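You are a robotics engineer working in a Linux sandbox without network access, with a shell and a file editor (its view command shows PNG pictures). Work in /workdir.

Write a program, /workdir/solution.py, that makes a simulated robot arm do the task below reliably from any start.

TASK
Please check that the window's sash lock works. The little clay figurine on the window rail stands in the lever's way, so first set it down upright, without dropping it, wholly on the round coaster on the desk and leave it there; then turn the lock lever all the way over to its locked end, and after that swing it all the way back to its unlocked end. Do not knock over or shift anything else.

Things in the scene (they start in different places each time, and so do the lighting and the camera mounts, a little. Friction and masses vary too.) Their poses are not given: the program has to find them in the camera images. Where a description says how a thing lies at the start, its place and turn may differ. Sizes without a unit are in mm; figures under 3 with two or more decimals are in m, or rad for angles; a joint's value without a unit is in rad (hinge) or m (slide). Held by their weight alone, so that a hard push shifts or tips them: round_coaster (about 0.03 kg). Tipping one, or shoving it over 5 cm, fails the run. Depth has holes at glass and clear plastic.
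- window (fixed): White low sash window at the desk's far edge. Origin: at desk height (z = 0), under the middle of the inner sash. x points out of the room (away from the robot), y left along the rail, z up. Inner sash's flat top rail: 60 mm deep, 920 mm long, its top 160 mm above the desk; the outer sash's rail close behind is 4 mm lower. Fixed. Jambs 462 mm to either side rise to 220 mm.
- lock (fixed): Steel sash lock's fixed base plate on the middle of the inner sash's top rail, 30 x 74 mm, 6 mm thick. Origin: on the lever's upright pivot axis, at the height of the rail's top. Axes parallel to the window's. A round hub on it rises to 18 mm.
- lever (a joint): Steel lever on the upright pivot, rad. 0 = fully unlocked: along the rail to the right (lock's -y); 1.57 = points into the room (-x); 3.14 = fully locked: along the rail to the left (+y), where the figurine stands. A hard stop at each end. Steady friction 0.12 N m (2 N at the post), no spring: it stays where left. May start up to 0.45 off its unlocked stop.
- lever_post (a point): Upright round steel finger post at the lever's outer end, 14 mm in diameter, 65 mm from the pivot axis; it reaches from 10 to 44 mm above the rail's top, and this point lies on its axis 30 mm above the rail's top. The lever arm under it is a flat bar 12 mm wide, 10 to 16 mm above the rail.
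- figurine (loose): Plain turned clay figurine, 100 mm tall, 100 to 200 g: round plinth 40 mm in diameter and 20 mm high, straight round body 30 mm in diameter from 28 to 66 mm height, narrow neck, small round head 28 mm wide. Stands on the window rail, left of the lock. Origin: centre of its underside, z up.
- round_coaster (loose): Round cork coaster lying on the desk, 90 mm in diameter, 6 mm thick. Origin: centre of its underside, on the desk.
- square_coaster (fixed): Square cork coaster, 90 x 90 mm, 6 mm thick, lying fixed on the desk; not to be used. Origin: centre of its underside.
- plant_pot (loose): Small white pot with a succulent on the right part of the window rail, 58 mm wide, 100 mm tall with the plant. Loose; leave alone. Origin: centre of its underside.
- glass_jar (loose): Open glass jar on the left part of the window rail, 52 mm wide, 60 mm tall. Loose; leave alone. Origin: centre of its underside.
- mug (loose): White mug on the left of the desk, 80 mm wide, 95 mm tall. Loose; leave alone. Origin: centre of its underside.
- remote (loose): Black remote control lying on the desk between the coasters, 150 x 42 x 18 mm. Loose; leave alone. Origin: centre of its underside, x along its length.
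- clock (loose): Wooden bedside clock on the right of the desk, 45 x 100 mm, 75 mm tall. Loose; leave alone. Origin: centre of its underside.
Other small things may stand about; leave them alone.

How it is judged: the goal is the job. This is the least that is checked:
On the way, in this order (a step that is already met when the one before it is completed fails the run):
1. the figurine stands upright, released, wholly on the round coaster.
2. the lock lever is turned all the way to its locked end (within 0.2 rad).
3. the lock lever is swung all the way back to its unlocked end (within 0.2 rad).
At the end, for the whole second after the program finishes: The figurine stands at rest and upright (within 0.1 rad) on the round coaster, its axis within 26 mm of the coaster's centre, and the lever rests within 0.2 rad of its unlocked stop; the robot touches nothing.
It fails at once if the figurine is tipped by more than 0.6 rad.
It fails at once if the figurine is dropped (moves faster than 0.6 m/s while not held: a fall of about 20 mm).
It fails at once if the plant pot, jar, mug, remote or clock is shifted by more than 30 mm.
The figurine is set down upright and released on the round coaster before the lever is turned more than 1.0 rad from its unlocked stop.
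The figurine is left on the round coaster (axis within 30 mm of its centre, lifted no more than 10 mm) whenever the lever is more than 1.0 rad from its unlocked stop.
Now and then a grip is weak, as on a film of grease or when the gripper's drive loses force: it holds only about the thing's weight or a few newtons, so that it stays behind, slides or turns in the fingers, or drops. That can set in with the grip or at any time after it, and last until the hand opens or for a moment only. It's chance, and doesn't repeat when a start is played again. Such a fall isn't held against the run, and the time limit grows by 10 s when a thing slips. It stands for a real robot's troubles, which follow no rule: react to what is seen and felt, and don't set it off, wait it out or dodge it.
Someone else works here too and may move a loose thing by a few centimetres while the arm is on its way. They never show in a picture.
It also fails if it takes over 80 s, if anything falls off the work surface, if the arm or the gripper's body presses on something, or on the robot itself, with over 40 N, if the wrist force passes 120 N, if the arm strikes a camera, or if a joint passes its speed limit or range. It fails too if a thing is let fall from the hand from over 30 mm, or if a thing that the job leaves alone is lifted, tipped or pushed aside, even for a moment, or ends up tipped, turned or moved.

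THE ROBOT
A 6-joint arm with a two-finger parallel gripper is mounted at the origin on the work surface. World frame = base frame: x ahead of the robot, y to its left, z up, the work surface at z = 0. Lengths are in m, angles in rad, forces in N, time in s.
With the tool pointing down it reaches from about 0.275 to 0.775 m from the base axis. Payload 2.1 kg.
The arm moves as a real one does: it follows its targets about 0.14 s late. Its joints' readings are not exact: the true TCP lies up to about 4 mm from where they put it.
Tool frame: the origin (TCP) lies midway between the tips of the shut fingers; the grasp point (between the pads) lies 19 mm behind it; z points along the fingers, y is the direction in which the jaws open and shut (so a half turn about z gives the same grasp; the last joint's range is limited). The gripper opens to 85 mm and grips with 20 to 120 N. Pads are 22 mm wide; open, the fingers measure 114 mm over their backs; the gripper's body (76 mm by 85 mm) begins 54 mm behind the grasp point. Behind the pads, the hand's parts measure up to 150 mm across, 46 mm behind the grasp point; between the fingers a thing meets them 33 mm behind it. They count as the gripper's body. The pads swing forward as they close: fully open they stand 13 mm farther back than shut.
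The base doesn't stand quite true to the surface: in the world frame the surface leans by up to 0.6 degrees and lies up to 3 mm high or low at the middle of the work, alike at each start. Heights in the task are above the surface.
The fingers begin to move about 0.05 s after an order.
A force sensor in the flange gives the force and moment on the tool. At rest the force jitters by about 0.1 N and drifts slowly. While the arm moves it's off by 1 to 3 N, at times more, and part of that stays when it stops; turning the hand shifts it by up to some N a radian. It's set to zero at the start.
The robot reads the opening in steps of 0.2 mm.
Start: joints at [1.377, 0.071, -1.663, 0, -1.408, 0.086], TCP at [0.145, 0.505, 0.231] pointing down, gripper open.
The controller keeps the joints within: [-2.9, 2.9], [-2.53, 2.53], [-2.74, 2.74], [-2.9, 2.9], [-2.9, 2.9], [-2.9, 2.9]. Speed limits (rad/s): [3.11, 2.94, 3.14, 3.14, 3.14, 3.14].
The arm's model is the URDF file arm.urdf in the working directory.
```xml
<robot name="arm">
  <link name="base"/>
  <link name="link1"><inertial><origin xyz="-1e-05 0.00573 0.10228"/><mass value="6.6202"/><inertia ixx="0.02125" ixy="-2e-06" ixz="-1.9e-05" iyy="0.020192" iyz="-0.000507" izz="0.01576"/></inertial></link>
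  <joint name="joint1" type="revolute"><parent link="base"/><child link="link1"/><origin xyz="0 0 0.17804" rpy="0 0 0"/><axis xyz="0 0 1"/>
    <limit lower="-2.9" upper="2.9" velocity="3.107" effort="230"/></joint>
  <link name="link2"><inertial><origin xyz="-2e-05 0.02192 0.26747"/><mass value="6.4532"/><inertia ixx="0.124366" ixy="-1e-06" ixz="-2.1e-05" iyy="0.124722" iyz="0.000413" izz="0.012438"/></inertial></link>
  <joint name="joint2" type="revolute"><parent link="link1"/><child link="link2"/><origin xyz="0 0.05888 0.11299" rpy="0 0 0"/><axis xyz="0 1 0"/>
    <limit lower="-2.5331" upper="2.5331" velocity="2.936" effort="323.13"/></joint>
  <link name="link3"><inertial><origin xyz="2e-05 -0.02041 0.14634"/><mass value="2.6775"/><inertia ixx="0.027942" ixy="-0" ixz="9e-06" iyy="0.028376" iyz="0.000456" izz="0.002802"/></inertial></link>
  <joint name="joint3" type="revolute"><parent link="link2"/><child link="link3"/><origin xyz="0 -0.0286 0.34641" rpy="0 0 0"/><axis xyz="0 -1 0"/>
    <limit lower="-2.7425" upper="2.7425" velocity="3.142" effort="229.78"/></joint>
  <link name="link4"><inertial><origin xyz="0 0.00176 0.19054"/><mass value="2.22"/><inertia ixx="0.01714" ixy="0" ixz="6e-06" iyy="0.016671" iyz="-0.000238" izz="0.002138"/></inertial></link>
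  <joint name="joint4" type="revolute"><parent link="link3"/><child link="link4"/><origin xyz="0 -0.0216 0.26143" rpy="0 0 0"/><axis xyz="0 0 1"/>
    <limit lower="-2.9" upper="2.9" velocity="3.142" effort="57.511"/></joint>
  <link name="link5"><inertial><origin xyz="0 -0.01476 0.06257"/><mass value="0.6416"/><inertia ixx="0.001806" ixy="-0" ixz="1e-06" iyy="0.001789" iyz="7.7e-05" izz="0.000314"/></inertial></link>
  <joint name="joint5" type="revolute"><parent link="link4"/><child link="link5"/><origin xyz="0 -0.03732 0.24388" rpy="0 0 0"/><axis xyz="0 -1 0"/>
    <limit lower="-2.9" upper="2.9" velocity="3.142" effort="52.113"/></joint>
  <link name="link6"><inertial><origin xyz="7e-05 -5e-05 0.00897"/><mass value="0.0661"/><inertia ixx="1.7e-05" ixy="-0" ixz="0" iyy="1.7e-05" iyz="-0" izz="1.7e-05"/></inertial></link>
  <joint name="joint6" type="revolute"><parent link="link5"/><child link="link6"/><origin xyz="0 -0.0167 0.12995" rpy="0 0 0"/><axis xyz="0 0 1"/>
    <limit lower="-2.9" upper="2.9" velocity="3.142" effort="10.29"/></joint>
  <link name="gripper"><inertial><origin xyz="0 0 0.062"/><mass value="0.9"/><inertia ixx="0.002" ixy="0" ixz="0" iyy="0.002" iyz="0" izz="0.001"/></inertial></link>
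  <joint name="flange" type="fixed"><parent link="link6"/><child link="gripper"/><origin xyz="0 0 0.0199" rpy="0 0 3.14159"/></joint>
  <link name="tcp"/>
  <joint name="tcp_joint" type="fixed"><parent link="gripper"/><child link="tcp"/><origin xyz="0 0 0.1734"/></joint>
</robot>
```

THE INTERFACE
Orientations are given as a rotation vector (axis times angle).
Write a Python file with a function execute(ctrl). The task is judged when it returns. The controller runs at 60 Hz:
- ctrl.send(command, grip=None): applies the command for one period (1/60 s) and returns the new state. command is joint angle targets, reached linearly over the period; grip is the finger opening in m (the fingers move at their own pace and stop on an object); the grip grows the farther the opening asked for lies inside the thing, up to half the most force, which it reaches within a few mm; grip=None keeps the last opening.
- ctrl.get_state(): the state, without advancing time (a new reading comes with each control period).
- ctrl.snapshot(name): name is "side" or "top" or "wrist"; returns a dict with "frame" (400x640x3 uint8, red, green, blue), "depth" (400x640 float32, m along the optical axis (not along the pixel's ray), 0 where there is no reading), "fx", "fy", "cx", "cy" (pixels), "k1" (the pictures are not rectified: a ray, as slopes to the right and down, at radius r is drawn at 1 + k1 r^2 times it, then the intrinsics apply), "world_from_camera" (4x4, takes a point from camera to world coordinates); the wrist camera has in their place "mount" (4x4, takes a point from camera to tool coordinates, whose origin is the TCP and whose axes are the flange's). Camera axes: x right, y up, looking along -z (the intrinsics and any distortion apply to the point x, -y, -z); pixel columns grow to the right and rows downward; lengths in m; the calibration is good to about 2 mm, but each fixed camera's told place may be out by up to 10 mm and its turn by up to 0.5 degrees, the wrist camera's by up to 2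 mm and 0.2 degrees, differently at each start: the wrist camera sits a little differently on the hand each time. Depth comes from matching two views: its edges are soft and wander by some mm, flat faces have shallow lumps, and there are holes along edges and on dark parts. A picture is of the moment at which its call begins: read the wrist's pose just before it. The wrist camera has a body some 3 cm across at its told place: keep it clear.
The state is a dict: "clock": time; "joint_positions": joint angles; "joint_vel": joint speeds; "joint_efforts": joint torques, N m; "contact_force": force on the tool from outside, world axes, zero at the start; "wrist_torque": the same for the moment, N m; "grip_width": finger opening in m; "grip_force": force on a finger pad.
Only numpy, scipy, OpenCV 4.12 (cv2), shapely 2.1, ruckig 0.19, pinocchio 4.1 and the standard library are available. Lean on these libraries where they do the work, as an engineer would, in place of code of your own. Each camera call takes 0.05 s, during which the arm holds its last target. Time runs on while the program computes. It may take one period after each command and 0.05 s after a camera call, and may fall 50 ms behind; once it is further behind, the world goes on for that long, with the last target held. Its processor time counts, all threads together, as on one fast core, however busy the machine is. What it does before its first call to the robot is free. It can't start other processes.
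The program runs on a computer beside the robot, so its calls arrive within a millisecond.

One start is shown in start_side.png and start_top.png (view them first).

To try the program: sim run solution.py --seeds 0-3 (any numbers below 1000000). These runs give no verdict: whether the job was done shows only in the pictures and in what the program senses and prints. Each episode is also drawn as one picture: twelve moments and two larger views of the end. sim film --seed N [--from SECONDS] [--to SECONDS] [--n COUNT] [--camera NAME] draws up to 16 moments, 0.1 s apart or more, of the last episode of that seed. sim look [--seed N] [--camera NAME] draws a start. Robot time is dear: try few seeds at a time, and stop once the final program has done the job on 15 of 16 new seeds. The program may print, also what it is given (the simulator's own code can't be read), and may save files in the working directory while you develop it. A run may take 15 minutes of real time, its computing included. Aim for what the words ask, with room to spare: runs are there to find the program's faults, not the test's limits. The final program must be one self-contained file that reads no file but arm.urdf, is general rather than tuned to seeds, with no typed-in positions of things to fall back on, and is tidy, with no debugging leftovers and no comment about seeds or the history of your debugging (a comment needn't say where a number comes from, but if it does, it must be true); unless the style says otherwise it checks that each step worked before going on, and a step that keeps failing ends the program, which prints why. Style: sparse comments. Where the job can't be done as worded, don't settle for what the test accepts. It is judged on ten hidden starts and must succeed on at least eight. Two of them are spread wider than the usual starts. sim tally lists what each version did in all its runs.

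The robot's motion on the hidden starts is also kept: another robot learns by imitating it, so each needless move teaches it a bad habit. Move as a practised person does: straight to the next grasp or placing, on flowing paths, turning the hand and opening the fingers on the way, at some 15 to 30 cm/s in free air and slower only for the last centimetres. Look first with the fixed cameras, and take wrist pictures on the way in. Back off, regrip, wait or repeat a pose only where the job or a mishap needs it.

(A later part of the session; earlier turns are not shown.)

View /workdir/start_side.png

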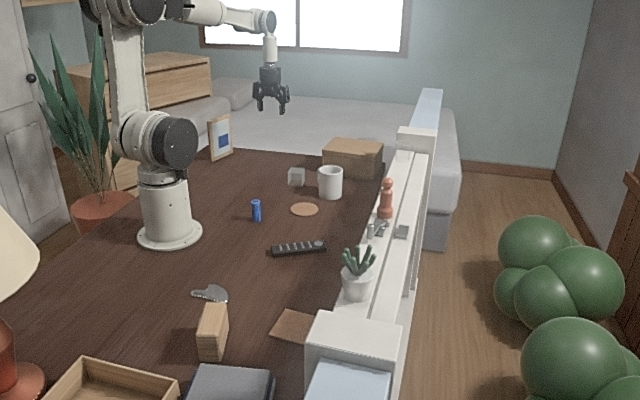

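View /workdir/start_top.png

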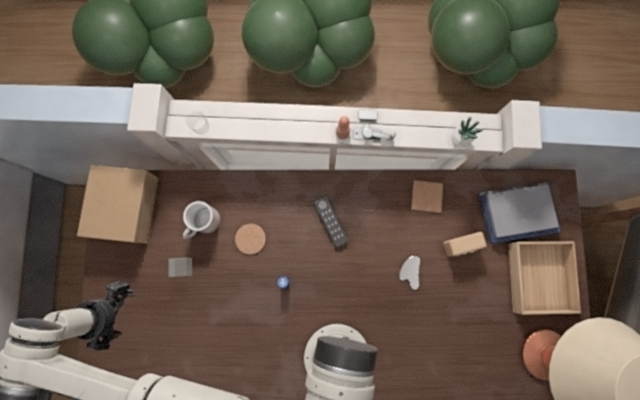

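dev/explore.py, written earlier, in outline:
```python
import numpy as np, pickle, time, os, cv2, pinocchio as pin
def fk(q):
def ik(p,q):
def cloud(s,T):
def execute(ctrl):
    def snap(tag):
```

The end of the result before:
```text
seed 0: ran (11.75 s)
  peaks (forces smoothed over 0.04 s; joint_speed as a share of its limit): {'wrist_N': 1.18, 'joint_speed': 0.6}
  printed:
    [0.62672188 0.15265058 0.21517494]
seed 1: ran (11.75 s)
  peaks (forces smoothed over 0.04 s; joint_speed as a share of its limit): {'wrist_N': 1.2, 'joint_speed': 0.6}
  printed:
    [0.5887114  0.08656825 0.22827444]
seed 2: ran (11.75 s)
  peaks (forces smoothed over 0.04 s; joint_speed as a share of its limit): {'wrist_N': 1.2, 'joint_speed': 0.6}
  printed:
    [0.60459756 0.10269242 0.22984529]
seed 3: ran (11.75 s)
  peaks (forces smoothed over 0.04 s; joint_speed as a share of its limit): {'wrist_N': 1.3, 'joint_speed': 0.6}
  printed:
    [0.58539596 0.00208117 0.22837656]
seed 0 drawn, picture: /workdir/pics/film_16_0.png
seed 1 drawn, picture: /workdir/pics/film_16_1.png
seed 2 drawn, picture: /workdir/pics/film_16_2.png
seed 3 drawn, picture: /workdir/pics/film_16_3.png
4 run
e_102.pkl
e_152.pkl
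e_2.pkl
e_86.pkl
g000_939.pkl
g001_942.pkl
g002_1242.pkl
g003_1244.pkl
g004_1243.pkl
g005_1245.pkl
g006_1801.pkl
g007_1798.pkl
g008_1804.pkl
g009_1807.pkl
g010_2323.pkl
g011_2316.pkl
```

```bash
cd /workdir; cat > dev/v1.py <<'E'
import sys;sys.path.insert(0,'dev')
from explore import *
s,log,shots=pickle.load(open('data/e_86.pkl','rb'))
rows=[]
for tag,T,st,w in shots:
    P=cloud(w,T@w['mount']);c=cv2.applyColorMap(np.clip((P[...,2]-.14)/.08*255,0,255).astype('u1'),cv2.COLORMAP_TURBO);c[w['depth']==0]=0
    rows.append(np.hstack([w['frame'][...,::-1],c]))
cv2.imwrite('pics/m.png',np.vstack(rows[:4]));cv2.imwrite('pics/m2.png',np.vstack(rows[4:]))
for t,p,q,st in log[115:175]: print(round(t,3),q[0].round(4),st['joint_positions'][0].round(4),st['joint_vel'][0].round(3),st['contact_force'].round(1))
for t,p,q,st in log[200:300:3]: print(round(t,3),((fk(st['joint_positions'])[:3,3]-p[:3])*1000).round(1),st['contact_force'].round(1))
for t,p,q,st in log[380:560:3]: print(round(t,3),st['grip_width'],end='; ')
E
python3 dev/v1.py
```

View /workdir/pics/m.png

View /workdir/pics/m2.png

```text
1.983 0.65 0.7367 -0.687 [-4.9 -1.   0.3]
2.0 0.6391 0.7253 -0.684 [-4.5 -0.8 -0.6]
2.017 0.6284 0.7139 -0.68 [-5.  -0.9 -0.6]
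2.033 0.6177 0.7026 -0.677 [-4.8 -0.4 -0.2]
2.05 0.6071 0.6913 -0.673 [-4.8 -0.8  0.1]
2.067 0.5967 0.6802 -0.669 [-5.1 -0.7 -0.2]
2.083 0.5864 0.6691 -0.664 [-4.   0.1 -0.2]
2.1 0.5762 0.6581 -0.657 [-5.  -0.7 -0.1]
2.117 0.5661 0.6471 -0.652 [-5.5 -0.6 -0.6]
2.133 0.5561 0.6363 -0.646 [-6.3  0.4 -0.5]
2.15 0.5463 0.6256 -0.64 [-4.9  0.4 -0.5]
2.217 0.5367 0.585 -0.538 [-3.6 -1.9 -0.3]
2.233 0.5271 0.5765 -0.48 [-3.  -1.6 -0.1]
2.25 0.5178 0.5689 -0.437 [-3.7 -1.  -0.4]
2.267 0.5085 0.5619 -0.411 [-4.6 -1.3  0.4]
2.283 0.4994 0.5551 -0.4 [-5.  -0.5  0.3]
2.3 0.4905 0.5484 -0.404 [-5.2 -0.3 -0.3]
2.317 0.4817 0.5416 -0.415 [-5.5 -0.2 -0.1]
2.333 0.4731 0.5346 -0.43 [-6.2 -0.6 -0.1]
2.35 0.4646 0.5273 -0.448 [-6.3 -0.1  0. ]
2.367 0.4563 0.5197 -0.464 [-5.9 -0.1  0. ]
2.383 0.4481 0.5118 -0.477 [-6.2  0.   0.1]
2.4 0.4401 0.5038 -0.488 [-6.2 -1.1  0.9]
2.417 0.4323 0.4956 -0.494 [-6.3 -1.4  0.7]
2.433 0.4246 0.4873 -0.498 [-6.9 -1.5 -0.1]
2.45 0.4171 0.479 -0.499 [-6.4 -1.4  0.2]
2.467 0.4097 0.4707 -0.497 [-6.3 -1.1 -0. ]
2.483 0.4025 0.4625 -0.493 [-5.8 -0.4 -0.4]
2.5 0.3955 0.4543 -0.488 [-5.9 -0.1  0. ]
2.517 0.3886 0.4462 -0.48 [-6.6 -0.4  1.2]
2.533 0.3819 0.4383 -0.473 [-6.9  0.2  0.2]
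2.55 0.3754 0.4305 -0.464 [-6.5 -0.3 -0.6]
2.567 0.369 0.4228 -0.455 [-6.5 -0.4 -0.9]
2.583 0.3628 0.4153 -0.447 [-6.3  0.2 -0.2]
2.6 0.3567 0.4079 -0.436 [-7.1 -0.1  0.2]
2.617 0.3508 0.4007 -0.427 [-6.  -0.3  1.1]
2.633 0.345 0.3937 -0.417 [-6.6 -0.5  0.4]
2.65 0.3394 0.3868 -0.408 [-6.5 -0.3  0.6]
2.667 0.334 0.3801 -0.397 [-6.8 -0.3  1. ]
2.683 0.3287 0.3736 -0.387 [-6.8 -1.2  0.6]
2.7 0.3236 0.3672 -0.379 [-7.  -1.1  0.6]
2.717 0.3186 0.361 -0.369 [-6.8 -1.2  0.2]
2.783 0.3137 0.3383 -0.294 [-6.5 -0.5  1.5]
2.8 0.3091 0.3337 -0.26 [-6.7 -1.1  1. ]
2.817 0.3045 0.3296 -0.234 [-7.2 -1.   0.7]
2.833 0.3001 0.3258 -0.216 [-7.  -0.4  0. ]
2.85 0.2959 0.3223 -0.208 [-6.9 -0.4 -0.2]
2.867 0.2918 0.3189 -0.204 [-7.5  0.5 -0.4]
2.883 0.2878 0.3154 -0.206 [-8.3  0.3 -0.2]
2.9 0.284 0.312 -0.212 [-8.2  0.4 -0.5]
2.917 0.2803 0.3084 -0.215 [-8.2 -0.3 -0.4]
2.933 0.2768 0.3048 -0.221 [-8.3  0.1  0.6]
2.95 0.2734 0.301 -0.224 [-8.6 -0.3  0.1]
2.967 0.2701 0.2973 -0.225 [-8.4  0.1  0.1]
2.983 0.267 0.2936 -0.225 [-8.3 -0.  -0.3]
3.0 0.264 0.2898 -0.224 [-8.5 -0.3 -0.1]
3.017 0.2611 0.286 -0.221 [-7.5 -0.1 -0.1]
3.033 0.2583 0.2824 -0.217 [-7.2 -0.1 -0.2]
3.05 0.2557 0.2789 -0.214 [-7.8 -0.8 -0.5]
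3.067 0.2532 0.2754 -0.205 [-8.3 -0.2 -0.1]
3.5 [-2.2  1.9 -0.6] [-8.   0.5 -0.6]
3.55 [-1.6  1.4 -0.4] [-7.8  0.7 -0.4]
3.6 [-1.   0.9 -0.2] [-8.   0.4 -0.6]
3.65 [-0.7  0.6 -0.1] [-8.2  0.3 -0.5]
3.7 [-0.4  0.4  0.1] [-8.3  0.3 -0.5]
3.75 [-0.3  0.3  0.1] [-8.   0.5 -0.5]
3.8 [-0.2  0.3  0.2] [-8.1  0.6 -0.5]
3.85 [-0.2  0.3  0.2] [-8.2  0.7 -0.5]
3.9 [-0.2  0.2  0.2] [-8.5  0.7 -0.4]
3.95 [-0.1  0.2  0.2] [-8.3  0.5 -0.4]
4.0 [-0.1  0.2  0.1] [-8.4  0.7 -0.4]
4.05 [-0.1  0.1  0.1] [-8.5  0.7 -0.5]
4.1 [-0.1  0.1  0.1] [-8.5  0.7 -0.6]
4.15 [-0.   0.1  0.1] [-8.3  0.6 -0.4]
4.25 [-0.   0.1  0.2] [-8.4  0.5 -0.5]
4.3 [-0.   0.   1.1] [-8.6  0.7 -0.4]
4.35 [-0.   0.   3.4] [-8.6  0.8 -0. ]
4.4 [0.2 0.1 6.6] [-8.5  0.4  0.8]
4.45 [0.4 0.1 9.8] [-8.3 -0.   0.9]
4.5 [ 0.5  0.1 12.9] [-7.8  0.4  1.4]
4.55 [ 0.4  0.1 15.7] [-7.2  0.5  1.2]
4.6 [ 0.3  0.1 17.8] [-7.5 -0.2  1.2]
4.65 [ 0.2  0.1 19.1] [-7.4 -0.4  0.8]
4.7 [ 0.1  0.  19.3] [-7.7 -0.6 -0.1]
4.75 [-0.1  0.  18.3] [-7.6  0.3  0.8]
4.8 [-0.2 -0.  16.1] [-7.9  0.3  0.5]
4.85 [-0.3 -0.  13.1] [-7.6  0.1  0.1]
4.9 [-0.4 -0.1  9.6] [-8.3  0.3 -0.2]
4.95 [-0.4 -0.1  6.1] [-8.2 -0.4 -0.5]
5.0 [-0.4 -0.1  3.4] [-8.5 -0.3  0.1]
5.05 [-0.3 -0.   1.7] [-8.4  0.3  0.1]
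5.1 [-0.1  0.   0.9] [-8.   0.6 -0. ]
5.15 [0.  0.  0.6] [-8.   0.3  0.7]
5.2 [0.1 0.1 0.4] [-8.   0.5  0.5]
6.65 0.085417; 6.7 0.085417; 6.8 0.085417; 6.85 0.079921; 6.9 0.07328; 6.95 0.066181; 7.0 0.059082; 7.05 0.051525; 7.1 0.043968; 7.15 0.040075; 7.2 0.040075; 7.25 0.040075; 7.3 0.040075; 7.35 0.040075; 7.4 0.040075; 7.45 0.040075; 7.5 0.040075; 7.55 0.040075; 7.6 0.040075; 7.65 0.040075; 7.7 0.040075; 7.75 0.040075; 7.8 0.040075; 7.85 0.040075; 7.9 0.040075; 7.95 0.040075; 8.0 0.040075; 8.05 0.040075; 8.1 0.040075; 8.15 0.040075; 8.2 0.040075; 8.25 0.040075; 8.3 0.040075; 8.35 0.040075; 8.4 0.040075; 8.45 0.040075; 8.5 0.040075; 8.55 0.040075; 8.6 0.040075; 8.65 0.040075; 8.75 0.040075; 8.8 0.034121; 8.85 0.026793; 8.9 0.019236; 8.95 0.01603; 9.0 0.01603; 9.05 0.01603; 9.1 0.01603; 9.15 0.01603; 9.2 0.01603; 9.25 0.01603; 9.3 0.01603; 9.35 0.01603; 9.4 0.01603; 9.45 0.01603; 9.5 0.01603; 9.55 0.01603; 9.6 0.01603; 9.65 0.01603; 9.7 0.01603;
```

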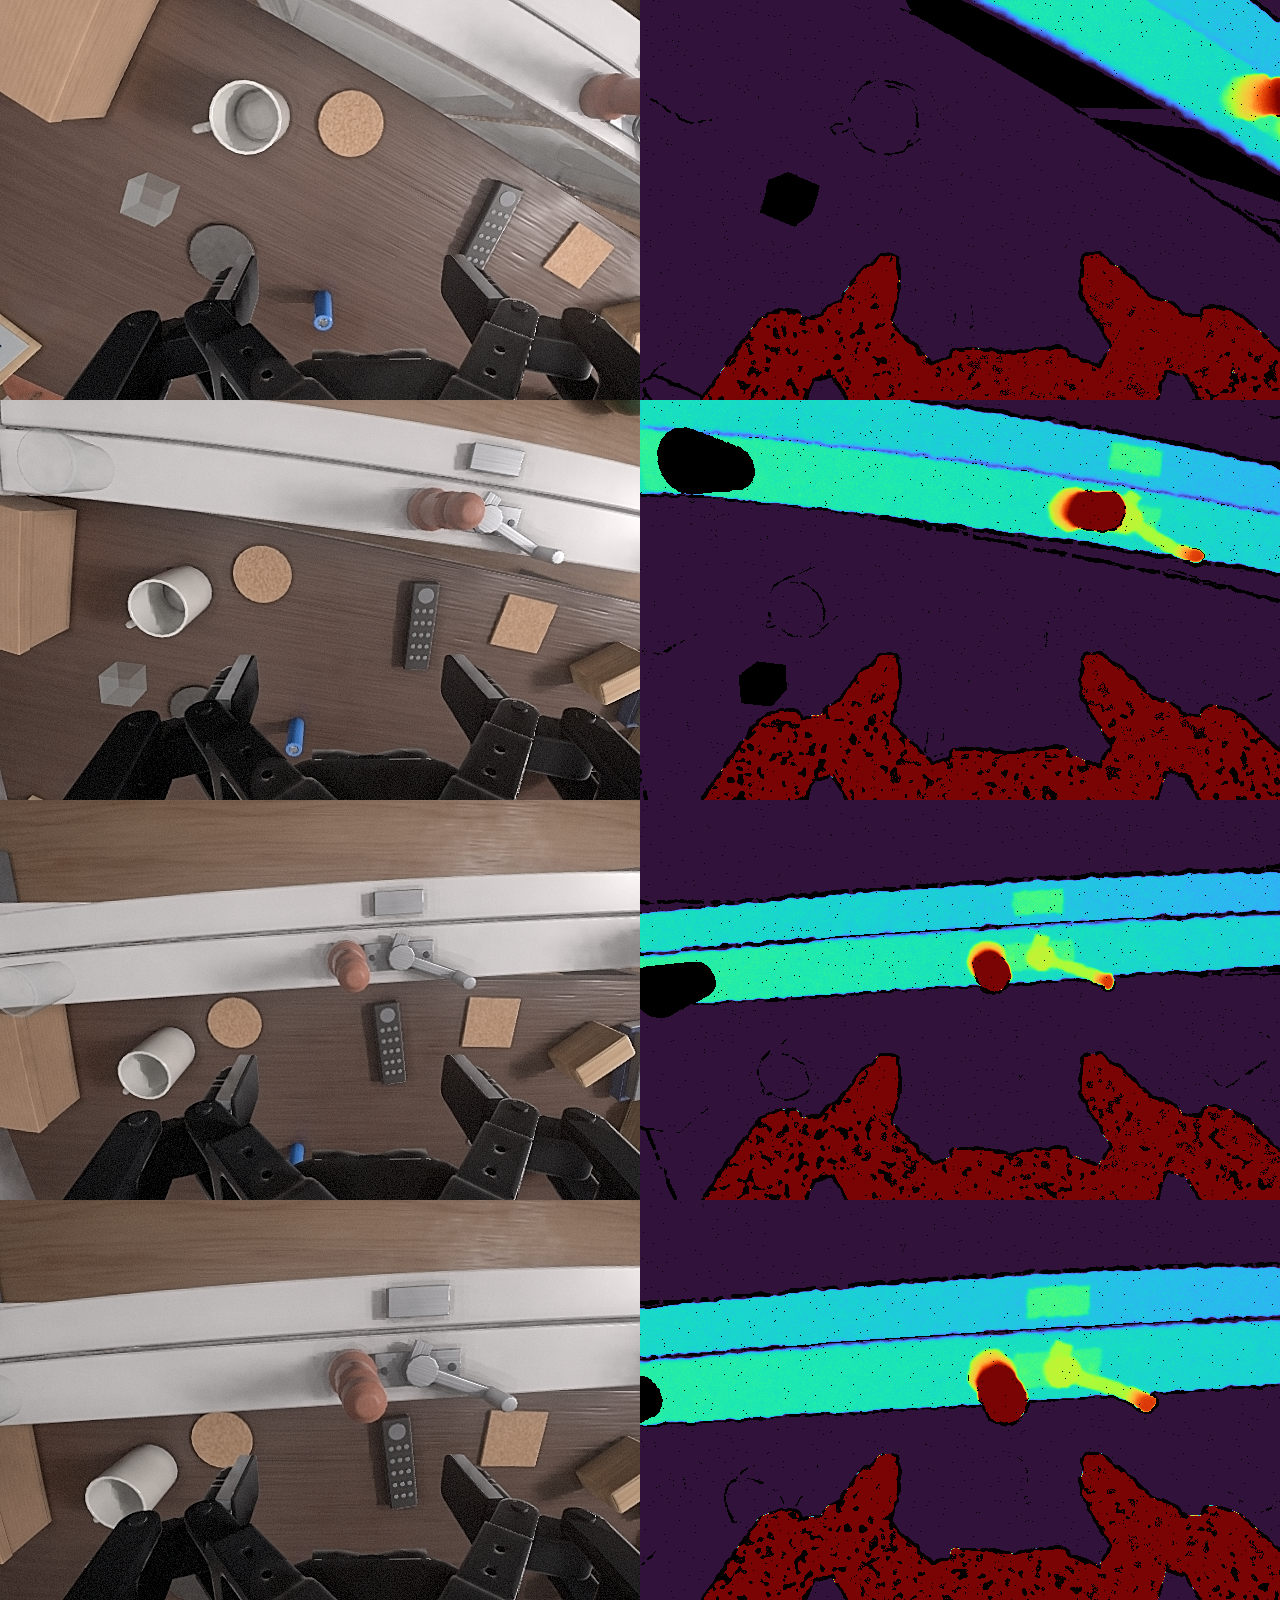

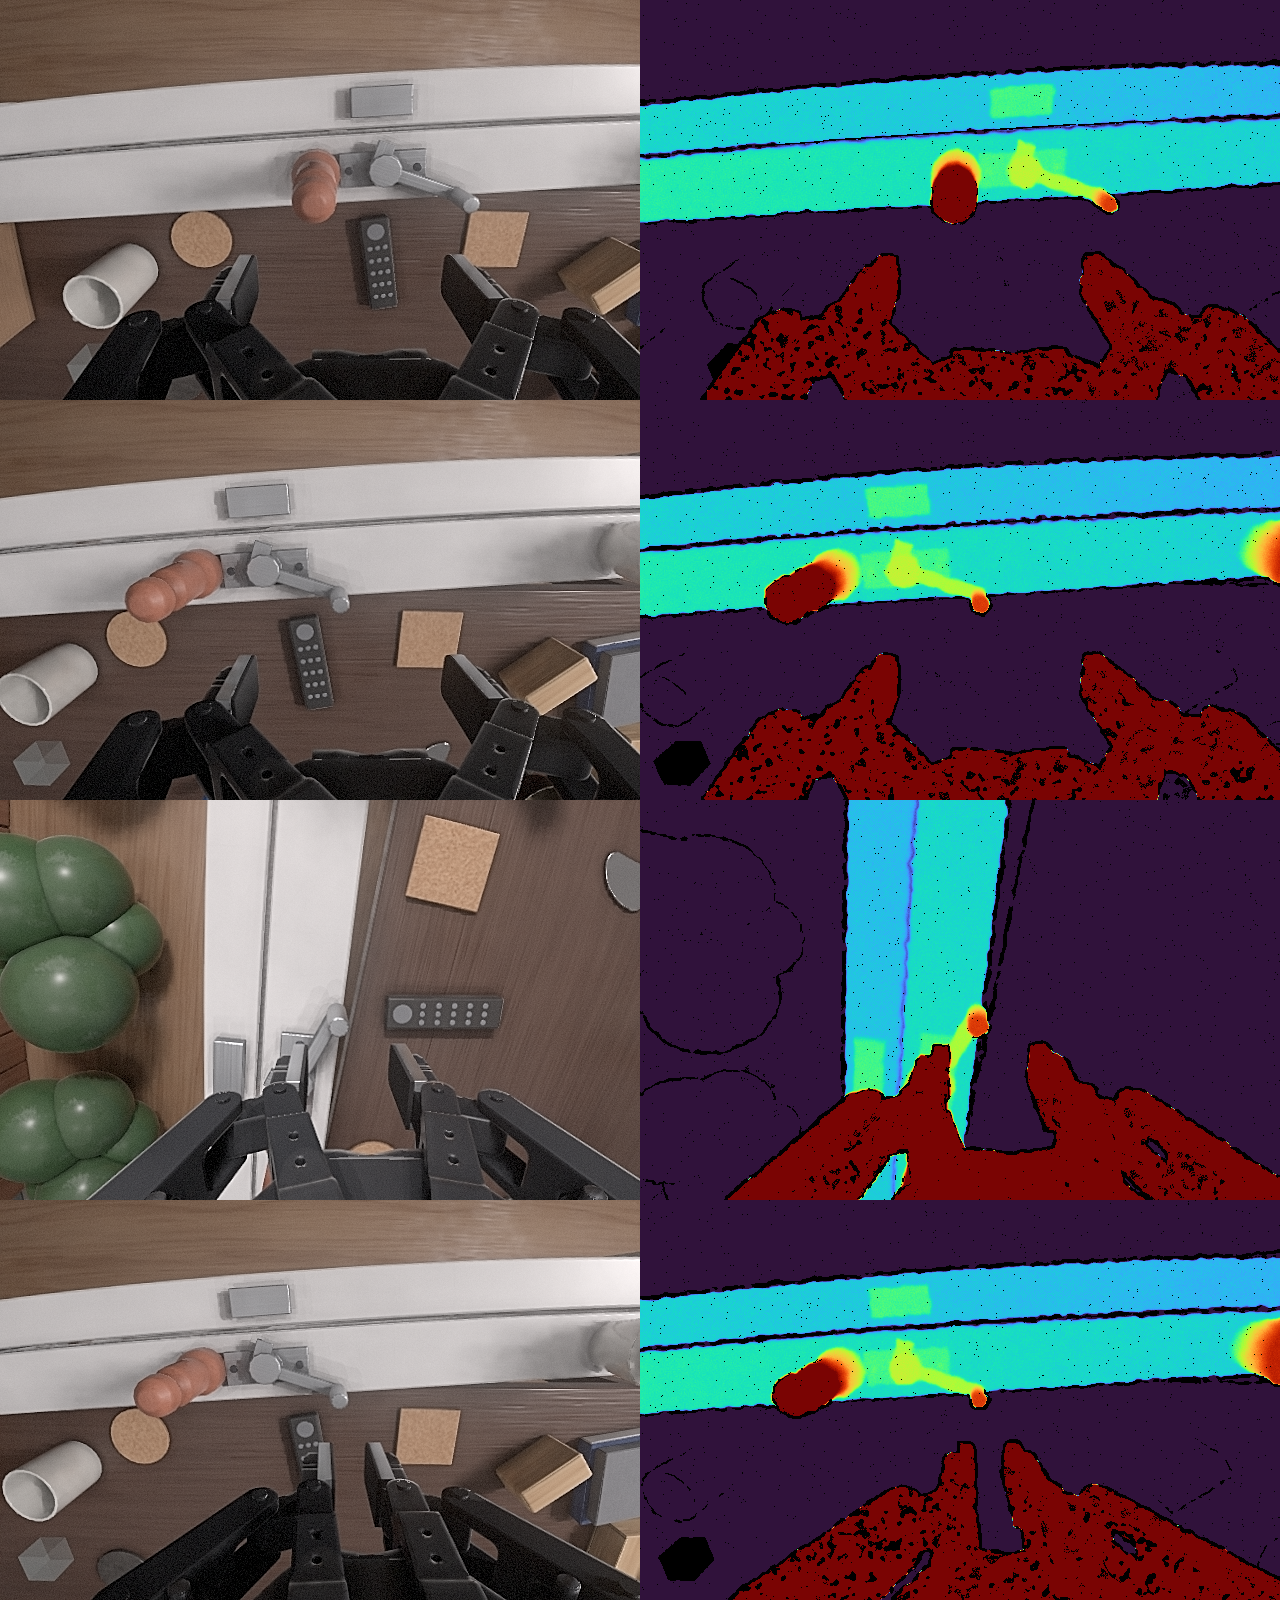

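```bash
cd /workdir; cat > dev/v2.py <<'E'
import sys;sys.path.insert(0,'dev')
from explore import *
import glob
rows=[];r2=[]
for f in sorted(glob.glob('data/e_*')):
  s,log,shots=pickle.load(open(f,'rb'))
  row=[];c0=shots[3][1][:2,3]+[0,-.06]
  for tag,T,st,w in [shots[i] for i in (2,3,5,6)]:
    P=cloud(w,T@w['mount'])[w['depth']>0]
    P=P[(abs(P[:,0]-c0[0])<.06)&(abs(P[:,1]-c0[1])<.1)&(P[:,2]>.14)&(P[:,2]<.275)]
    P=P[np.argsort(P[:,2])]
    im=np.zeros((300,500,3),'u1')
    c=cv2.applyColorMap(np.clip((P[:,2]-.15)/.06*255,0,255).astype('u1'),cv2.COLORMAP_TURBO)[:,0]
    for p,k in zip(P,c): cv2.circle(im,(int(250-(p[1]-c0[1])*2500),int(150-(p[0]-c0[0])*2500)),1,k.tolist(),-1)
    row.append(im)
  rows.append(np.hstack(row))
  tag,T,st,w=shots[3];P=cloud(w,T@w['mount'])[w['depth']>0];P=P[(np.linalg.norm(P[:,:2]-T[:2,3],axis=1)<.035)&(P[:,2]>.15)&(P[:,2]<.275)]
  h=P[P[:,2]>P[:,2].max()-.003].mean(0);print(h,np.median(P[P[:,2]<.17,2]))
  im=np.zeros((650,500,3),'u1')
  for p in P[abs(P[:,1]-h[1])<.005]: cv2.circle(im,(int(250+(p[0]-h[0])*5000),int(620-(p[2]-.15)*5000)),1,(255,255,255),-1)
  r2.append(im)
cv2.imwrite('pics/m.png',np.vstack(rows+[np.hstack(r2)]))
s,log,shots=pickle.load(open('data/e_86.pkl','rb'))
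cv2.imwrite('pics/m2.png',np.vstack([cv2.resize(shots[5][3]['frame'][120:240,110:370,::-1],None,fx=5,fy=5,interpolation=cv2.INTER_CUBIC),cv2.resize(s and pickle.load(open('data/g001_942.pkl','rb'))['side']['frame'][130:250,250:510,::-1],None,fx=5,fy=5,interpolation=cv2.INTER_CUBIC)]))
E
python3 dev/v2.py
```

View /workdir/pics/m.png

View /workdir/pics/m2.png

```text
[0.60438539 0.10346617 0.263238  ] 0.16405978905936994
[0.62782944 0.15577901 0.26569775] 0.167006560000577
[0.59547272 0.00708961 0.2634758 ] 0.16486716323422246
[0.60868748 0.0760261  0.26466614] 0.16617661999151334
```

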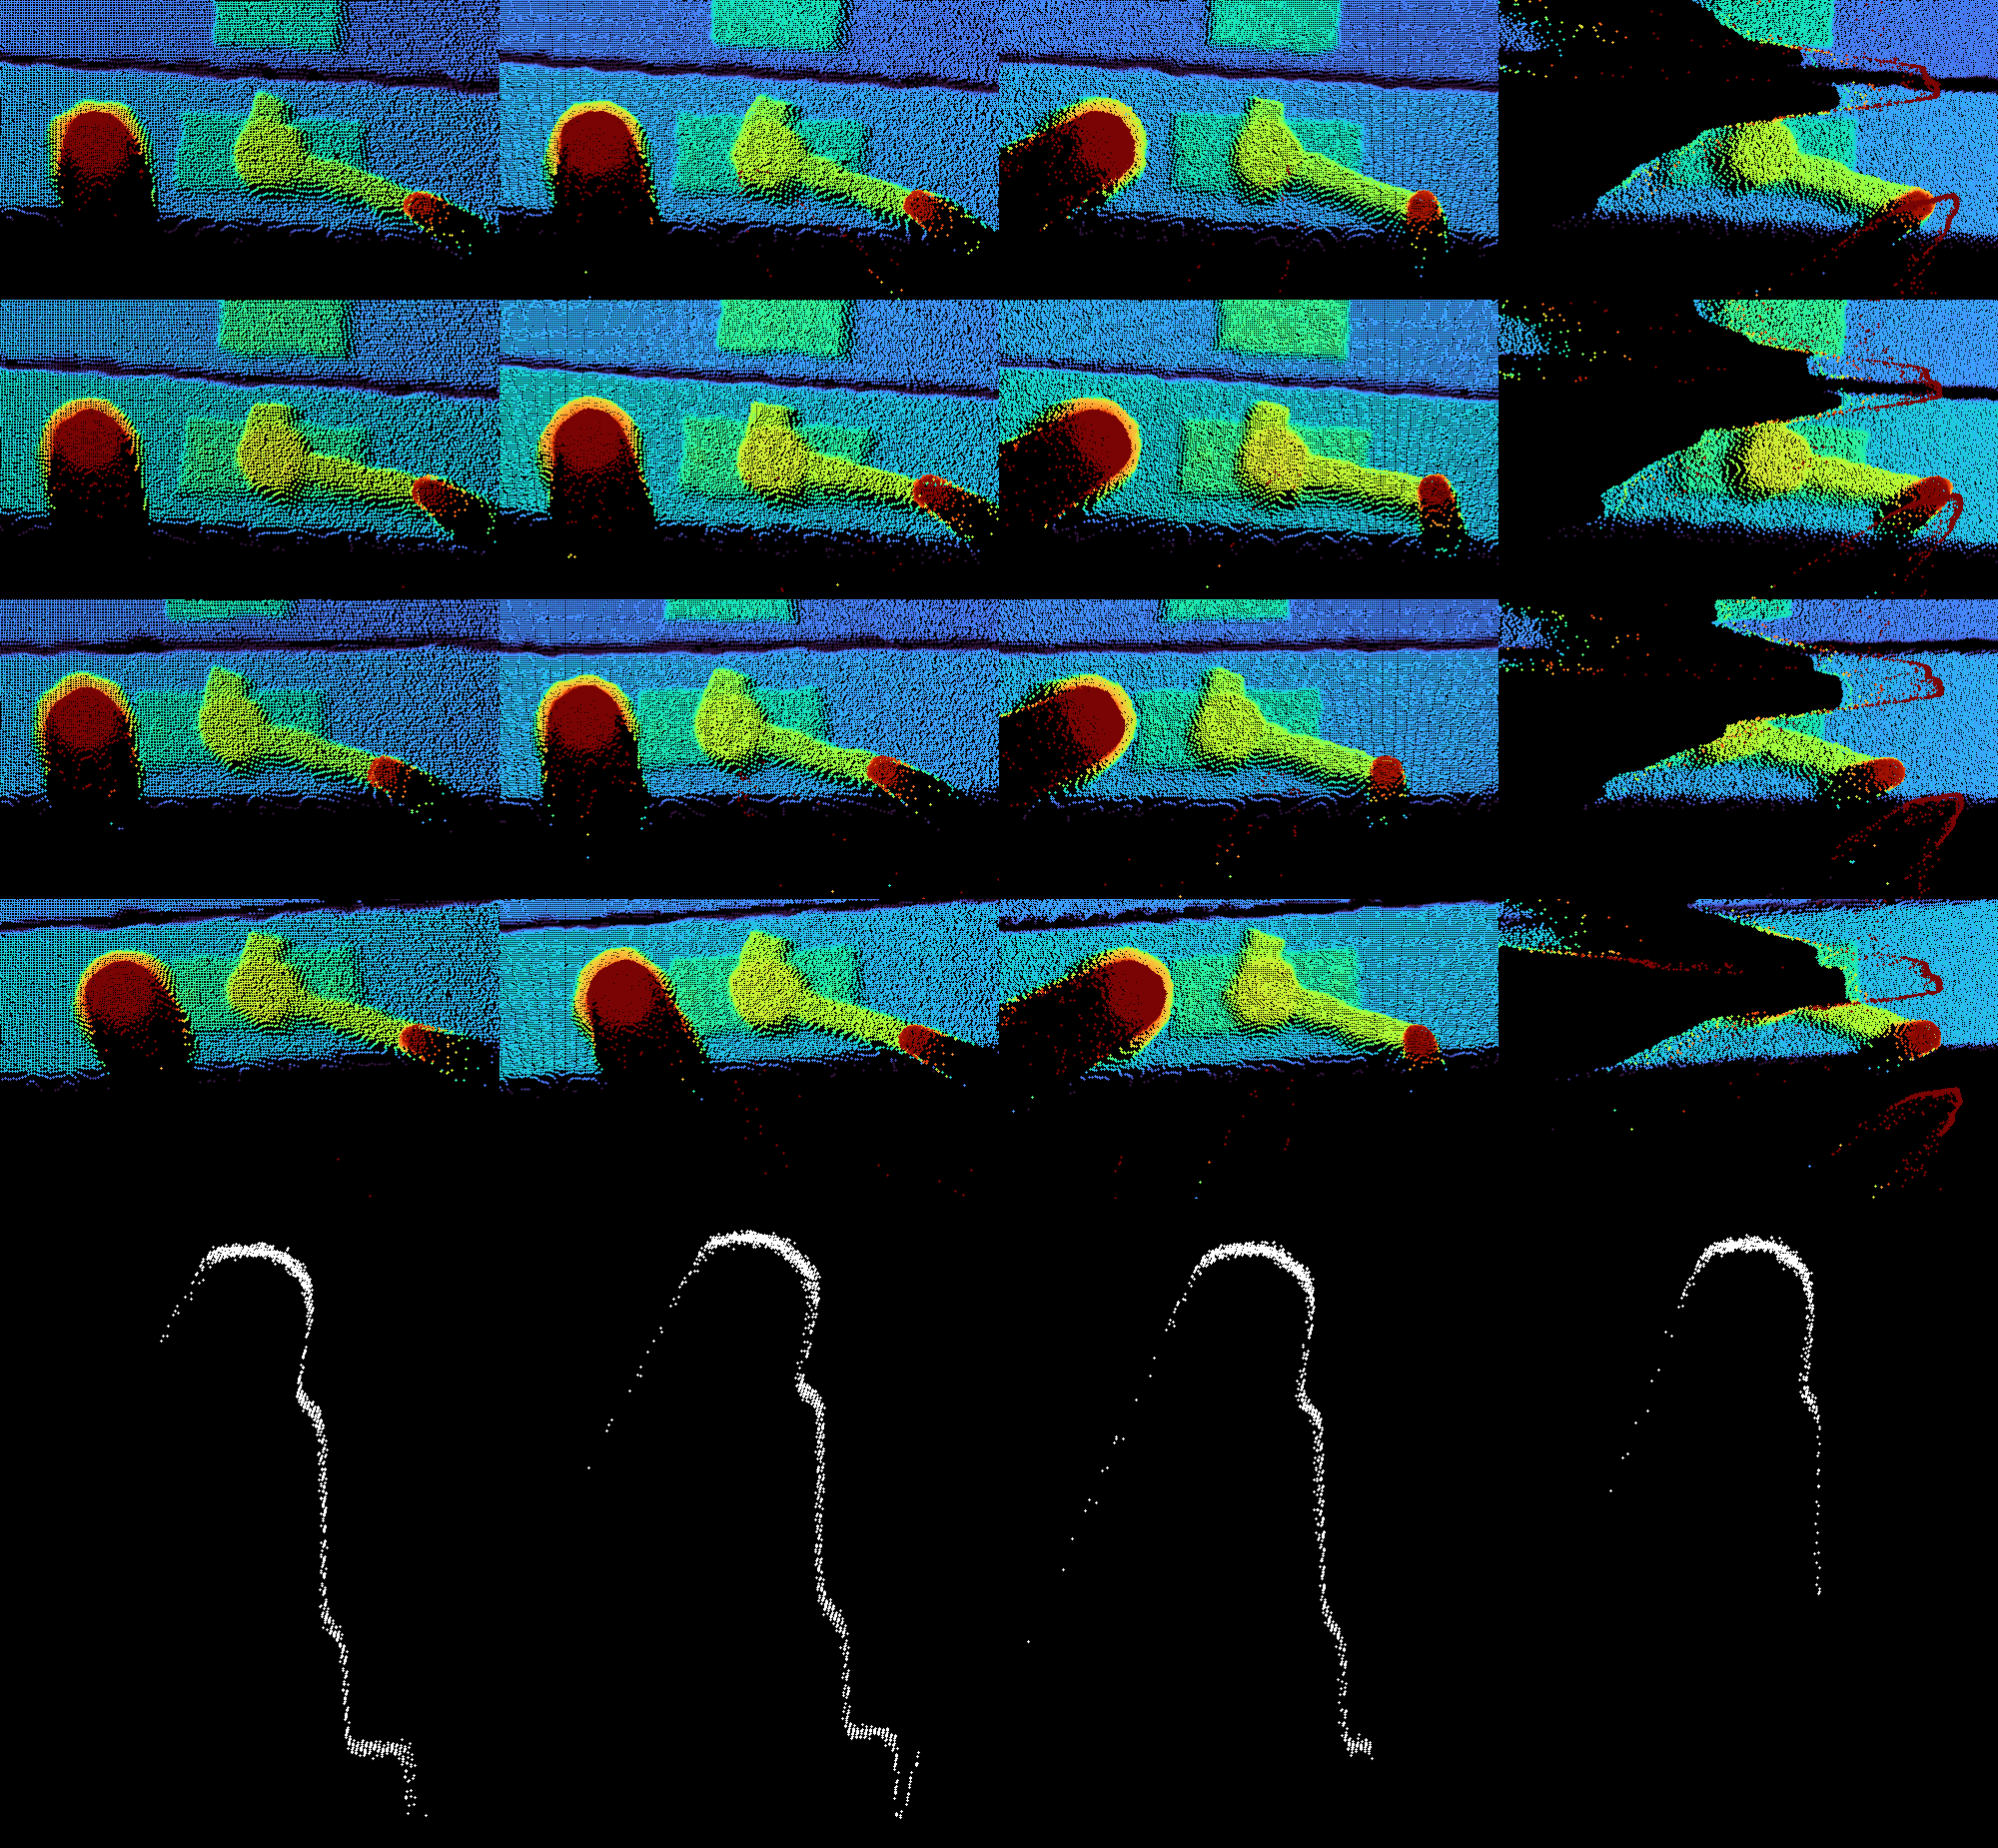

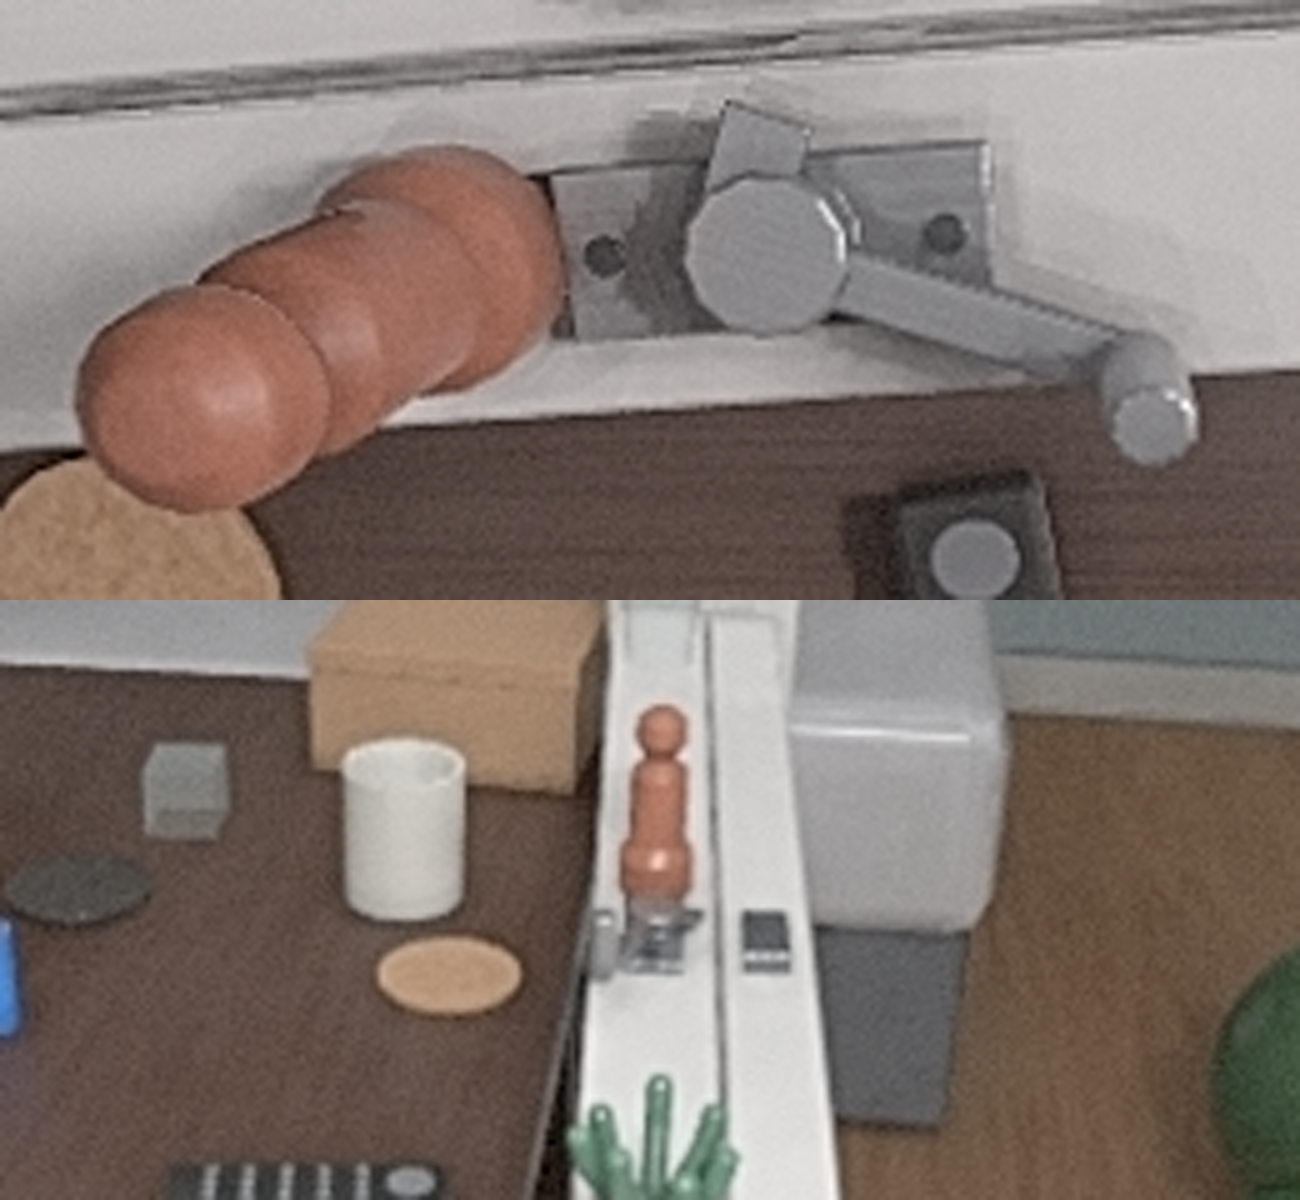

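```bash
cd /workdir; cat > dev/v3.py <<'E'
import sys;sys.path.insert(0,'dev')
from explore import *
import glob
def feat(fr):
    f=cv2.GaussianBlur(fr,(0,0),1).astype('f4');y=(f[...,1]-f[...,2])/(f.sum(2)+30)
    return cv2.applyColorMap(np.clip((y+.02)/.14*255,0,255).astype('u1'),cv2.COLORMAP_TURBO)
ims=[feat(pickle.load(open(f,'rb'))['top']['frame'])[100:300] for f in sorted(glob.glob('data/g*'))]
w=[feat(pickle.load(open(f,'rb'))[2][i][3]['frame']) for f in sorted(glob.glob('data/e_*'))[1:] for i in (0,3)]
cv2.imwrite('pics/m.png',np.vstack([np.hstack(ims[i:i+3]) for i in range(0,12,3)]+[np.hstack(w[::2]),np.hstack(w[1::2])]))
s,log,shots=pickle.load(open('data/e_86.pkl','rb'))
for i in (3,6,7):
    w=shots[i][3];P=cloud(w,w['mount'])[cv2.erode((w['depth']>0).astype('u1'),np.ones((3,3)))>0];P=P[(P[:,2]<.003)&(abs(P[:,0])<.05)&(abs(P[:,1])<.09)]
    print(shots[i][2]['grip_width'],[(z,np.percentile(P[abs(P[:,2]*1000+z)<3,1]*1000,[1,99]).round().tolist()) for z in range(15,90,10) if (abs(P[:,2]*1000+z)<3).any()])
E
python3 dev/v3.py; python3 -c "import numpy,scipy,ruckig;print(numpy.__version__,scipy.__version__,dir(ruckig))"
```

View /workdir/pics/m.png

```text
0.085417 [(15, [-58.0, 46.0]), (25, [-57.0, 52.0]), (35, [-57.0, 53.0]), (45, [-56.0, 53.0]), (55, [-67.0, 74.0]), (65, [-73.0, 70.0]), (75, [-72.0, 70.0]), (85, [-71.0, 66.0])]
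0.040075 [(15, [-34.0, 31.0]), (25, [-34.0, 31.0]), (35, [-36.0, 29.0]), (45, [-52.0, 47.0]), (55, [-53.0, 51.0]), (65, [-56.0, 53.0]), (75, [-59.0, 56.0]), (85, [-63.0, 60.0])]
0.01603 [(15, [-21.0, 20.0]), (25, [-23.0, 36.0]), (35, [-21.0, 22.0]), (45, [-43.0, 34.0]), (55, [-43.0, 41.0]), (65, [-50.0, 47.0]), (75, [-55.0, 52.0]), (85, [-61.0, 58.0])]
2.3.5 1.16.1 ['Bound', 'BrakeProfile', 'Continuous', 'ControlInterface', 'Discrete', 'DurationDiscretization', 'Error', 'ErrorExecutionTimeCalculation', 'ErrorInvalidInput', 'ErrorPositionalLimits', 'ErrorSynchronizationCalculation', 'Finished', 'InputParameter', 'No', 'OutputParameter', 'Phase', 'Position', 'Profile', 'Result', 'Ruckig', 'RuckigError', 'Synchronization', 'Time', 'TimeIfNecessary', 'Trajectory', 'Velocity', 'Working', '__doc__', '__file__', '__loader__', '__name__', '__package__', '__spec__', '__version__']
```

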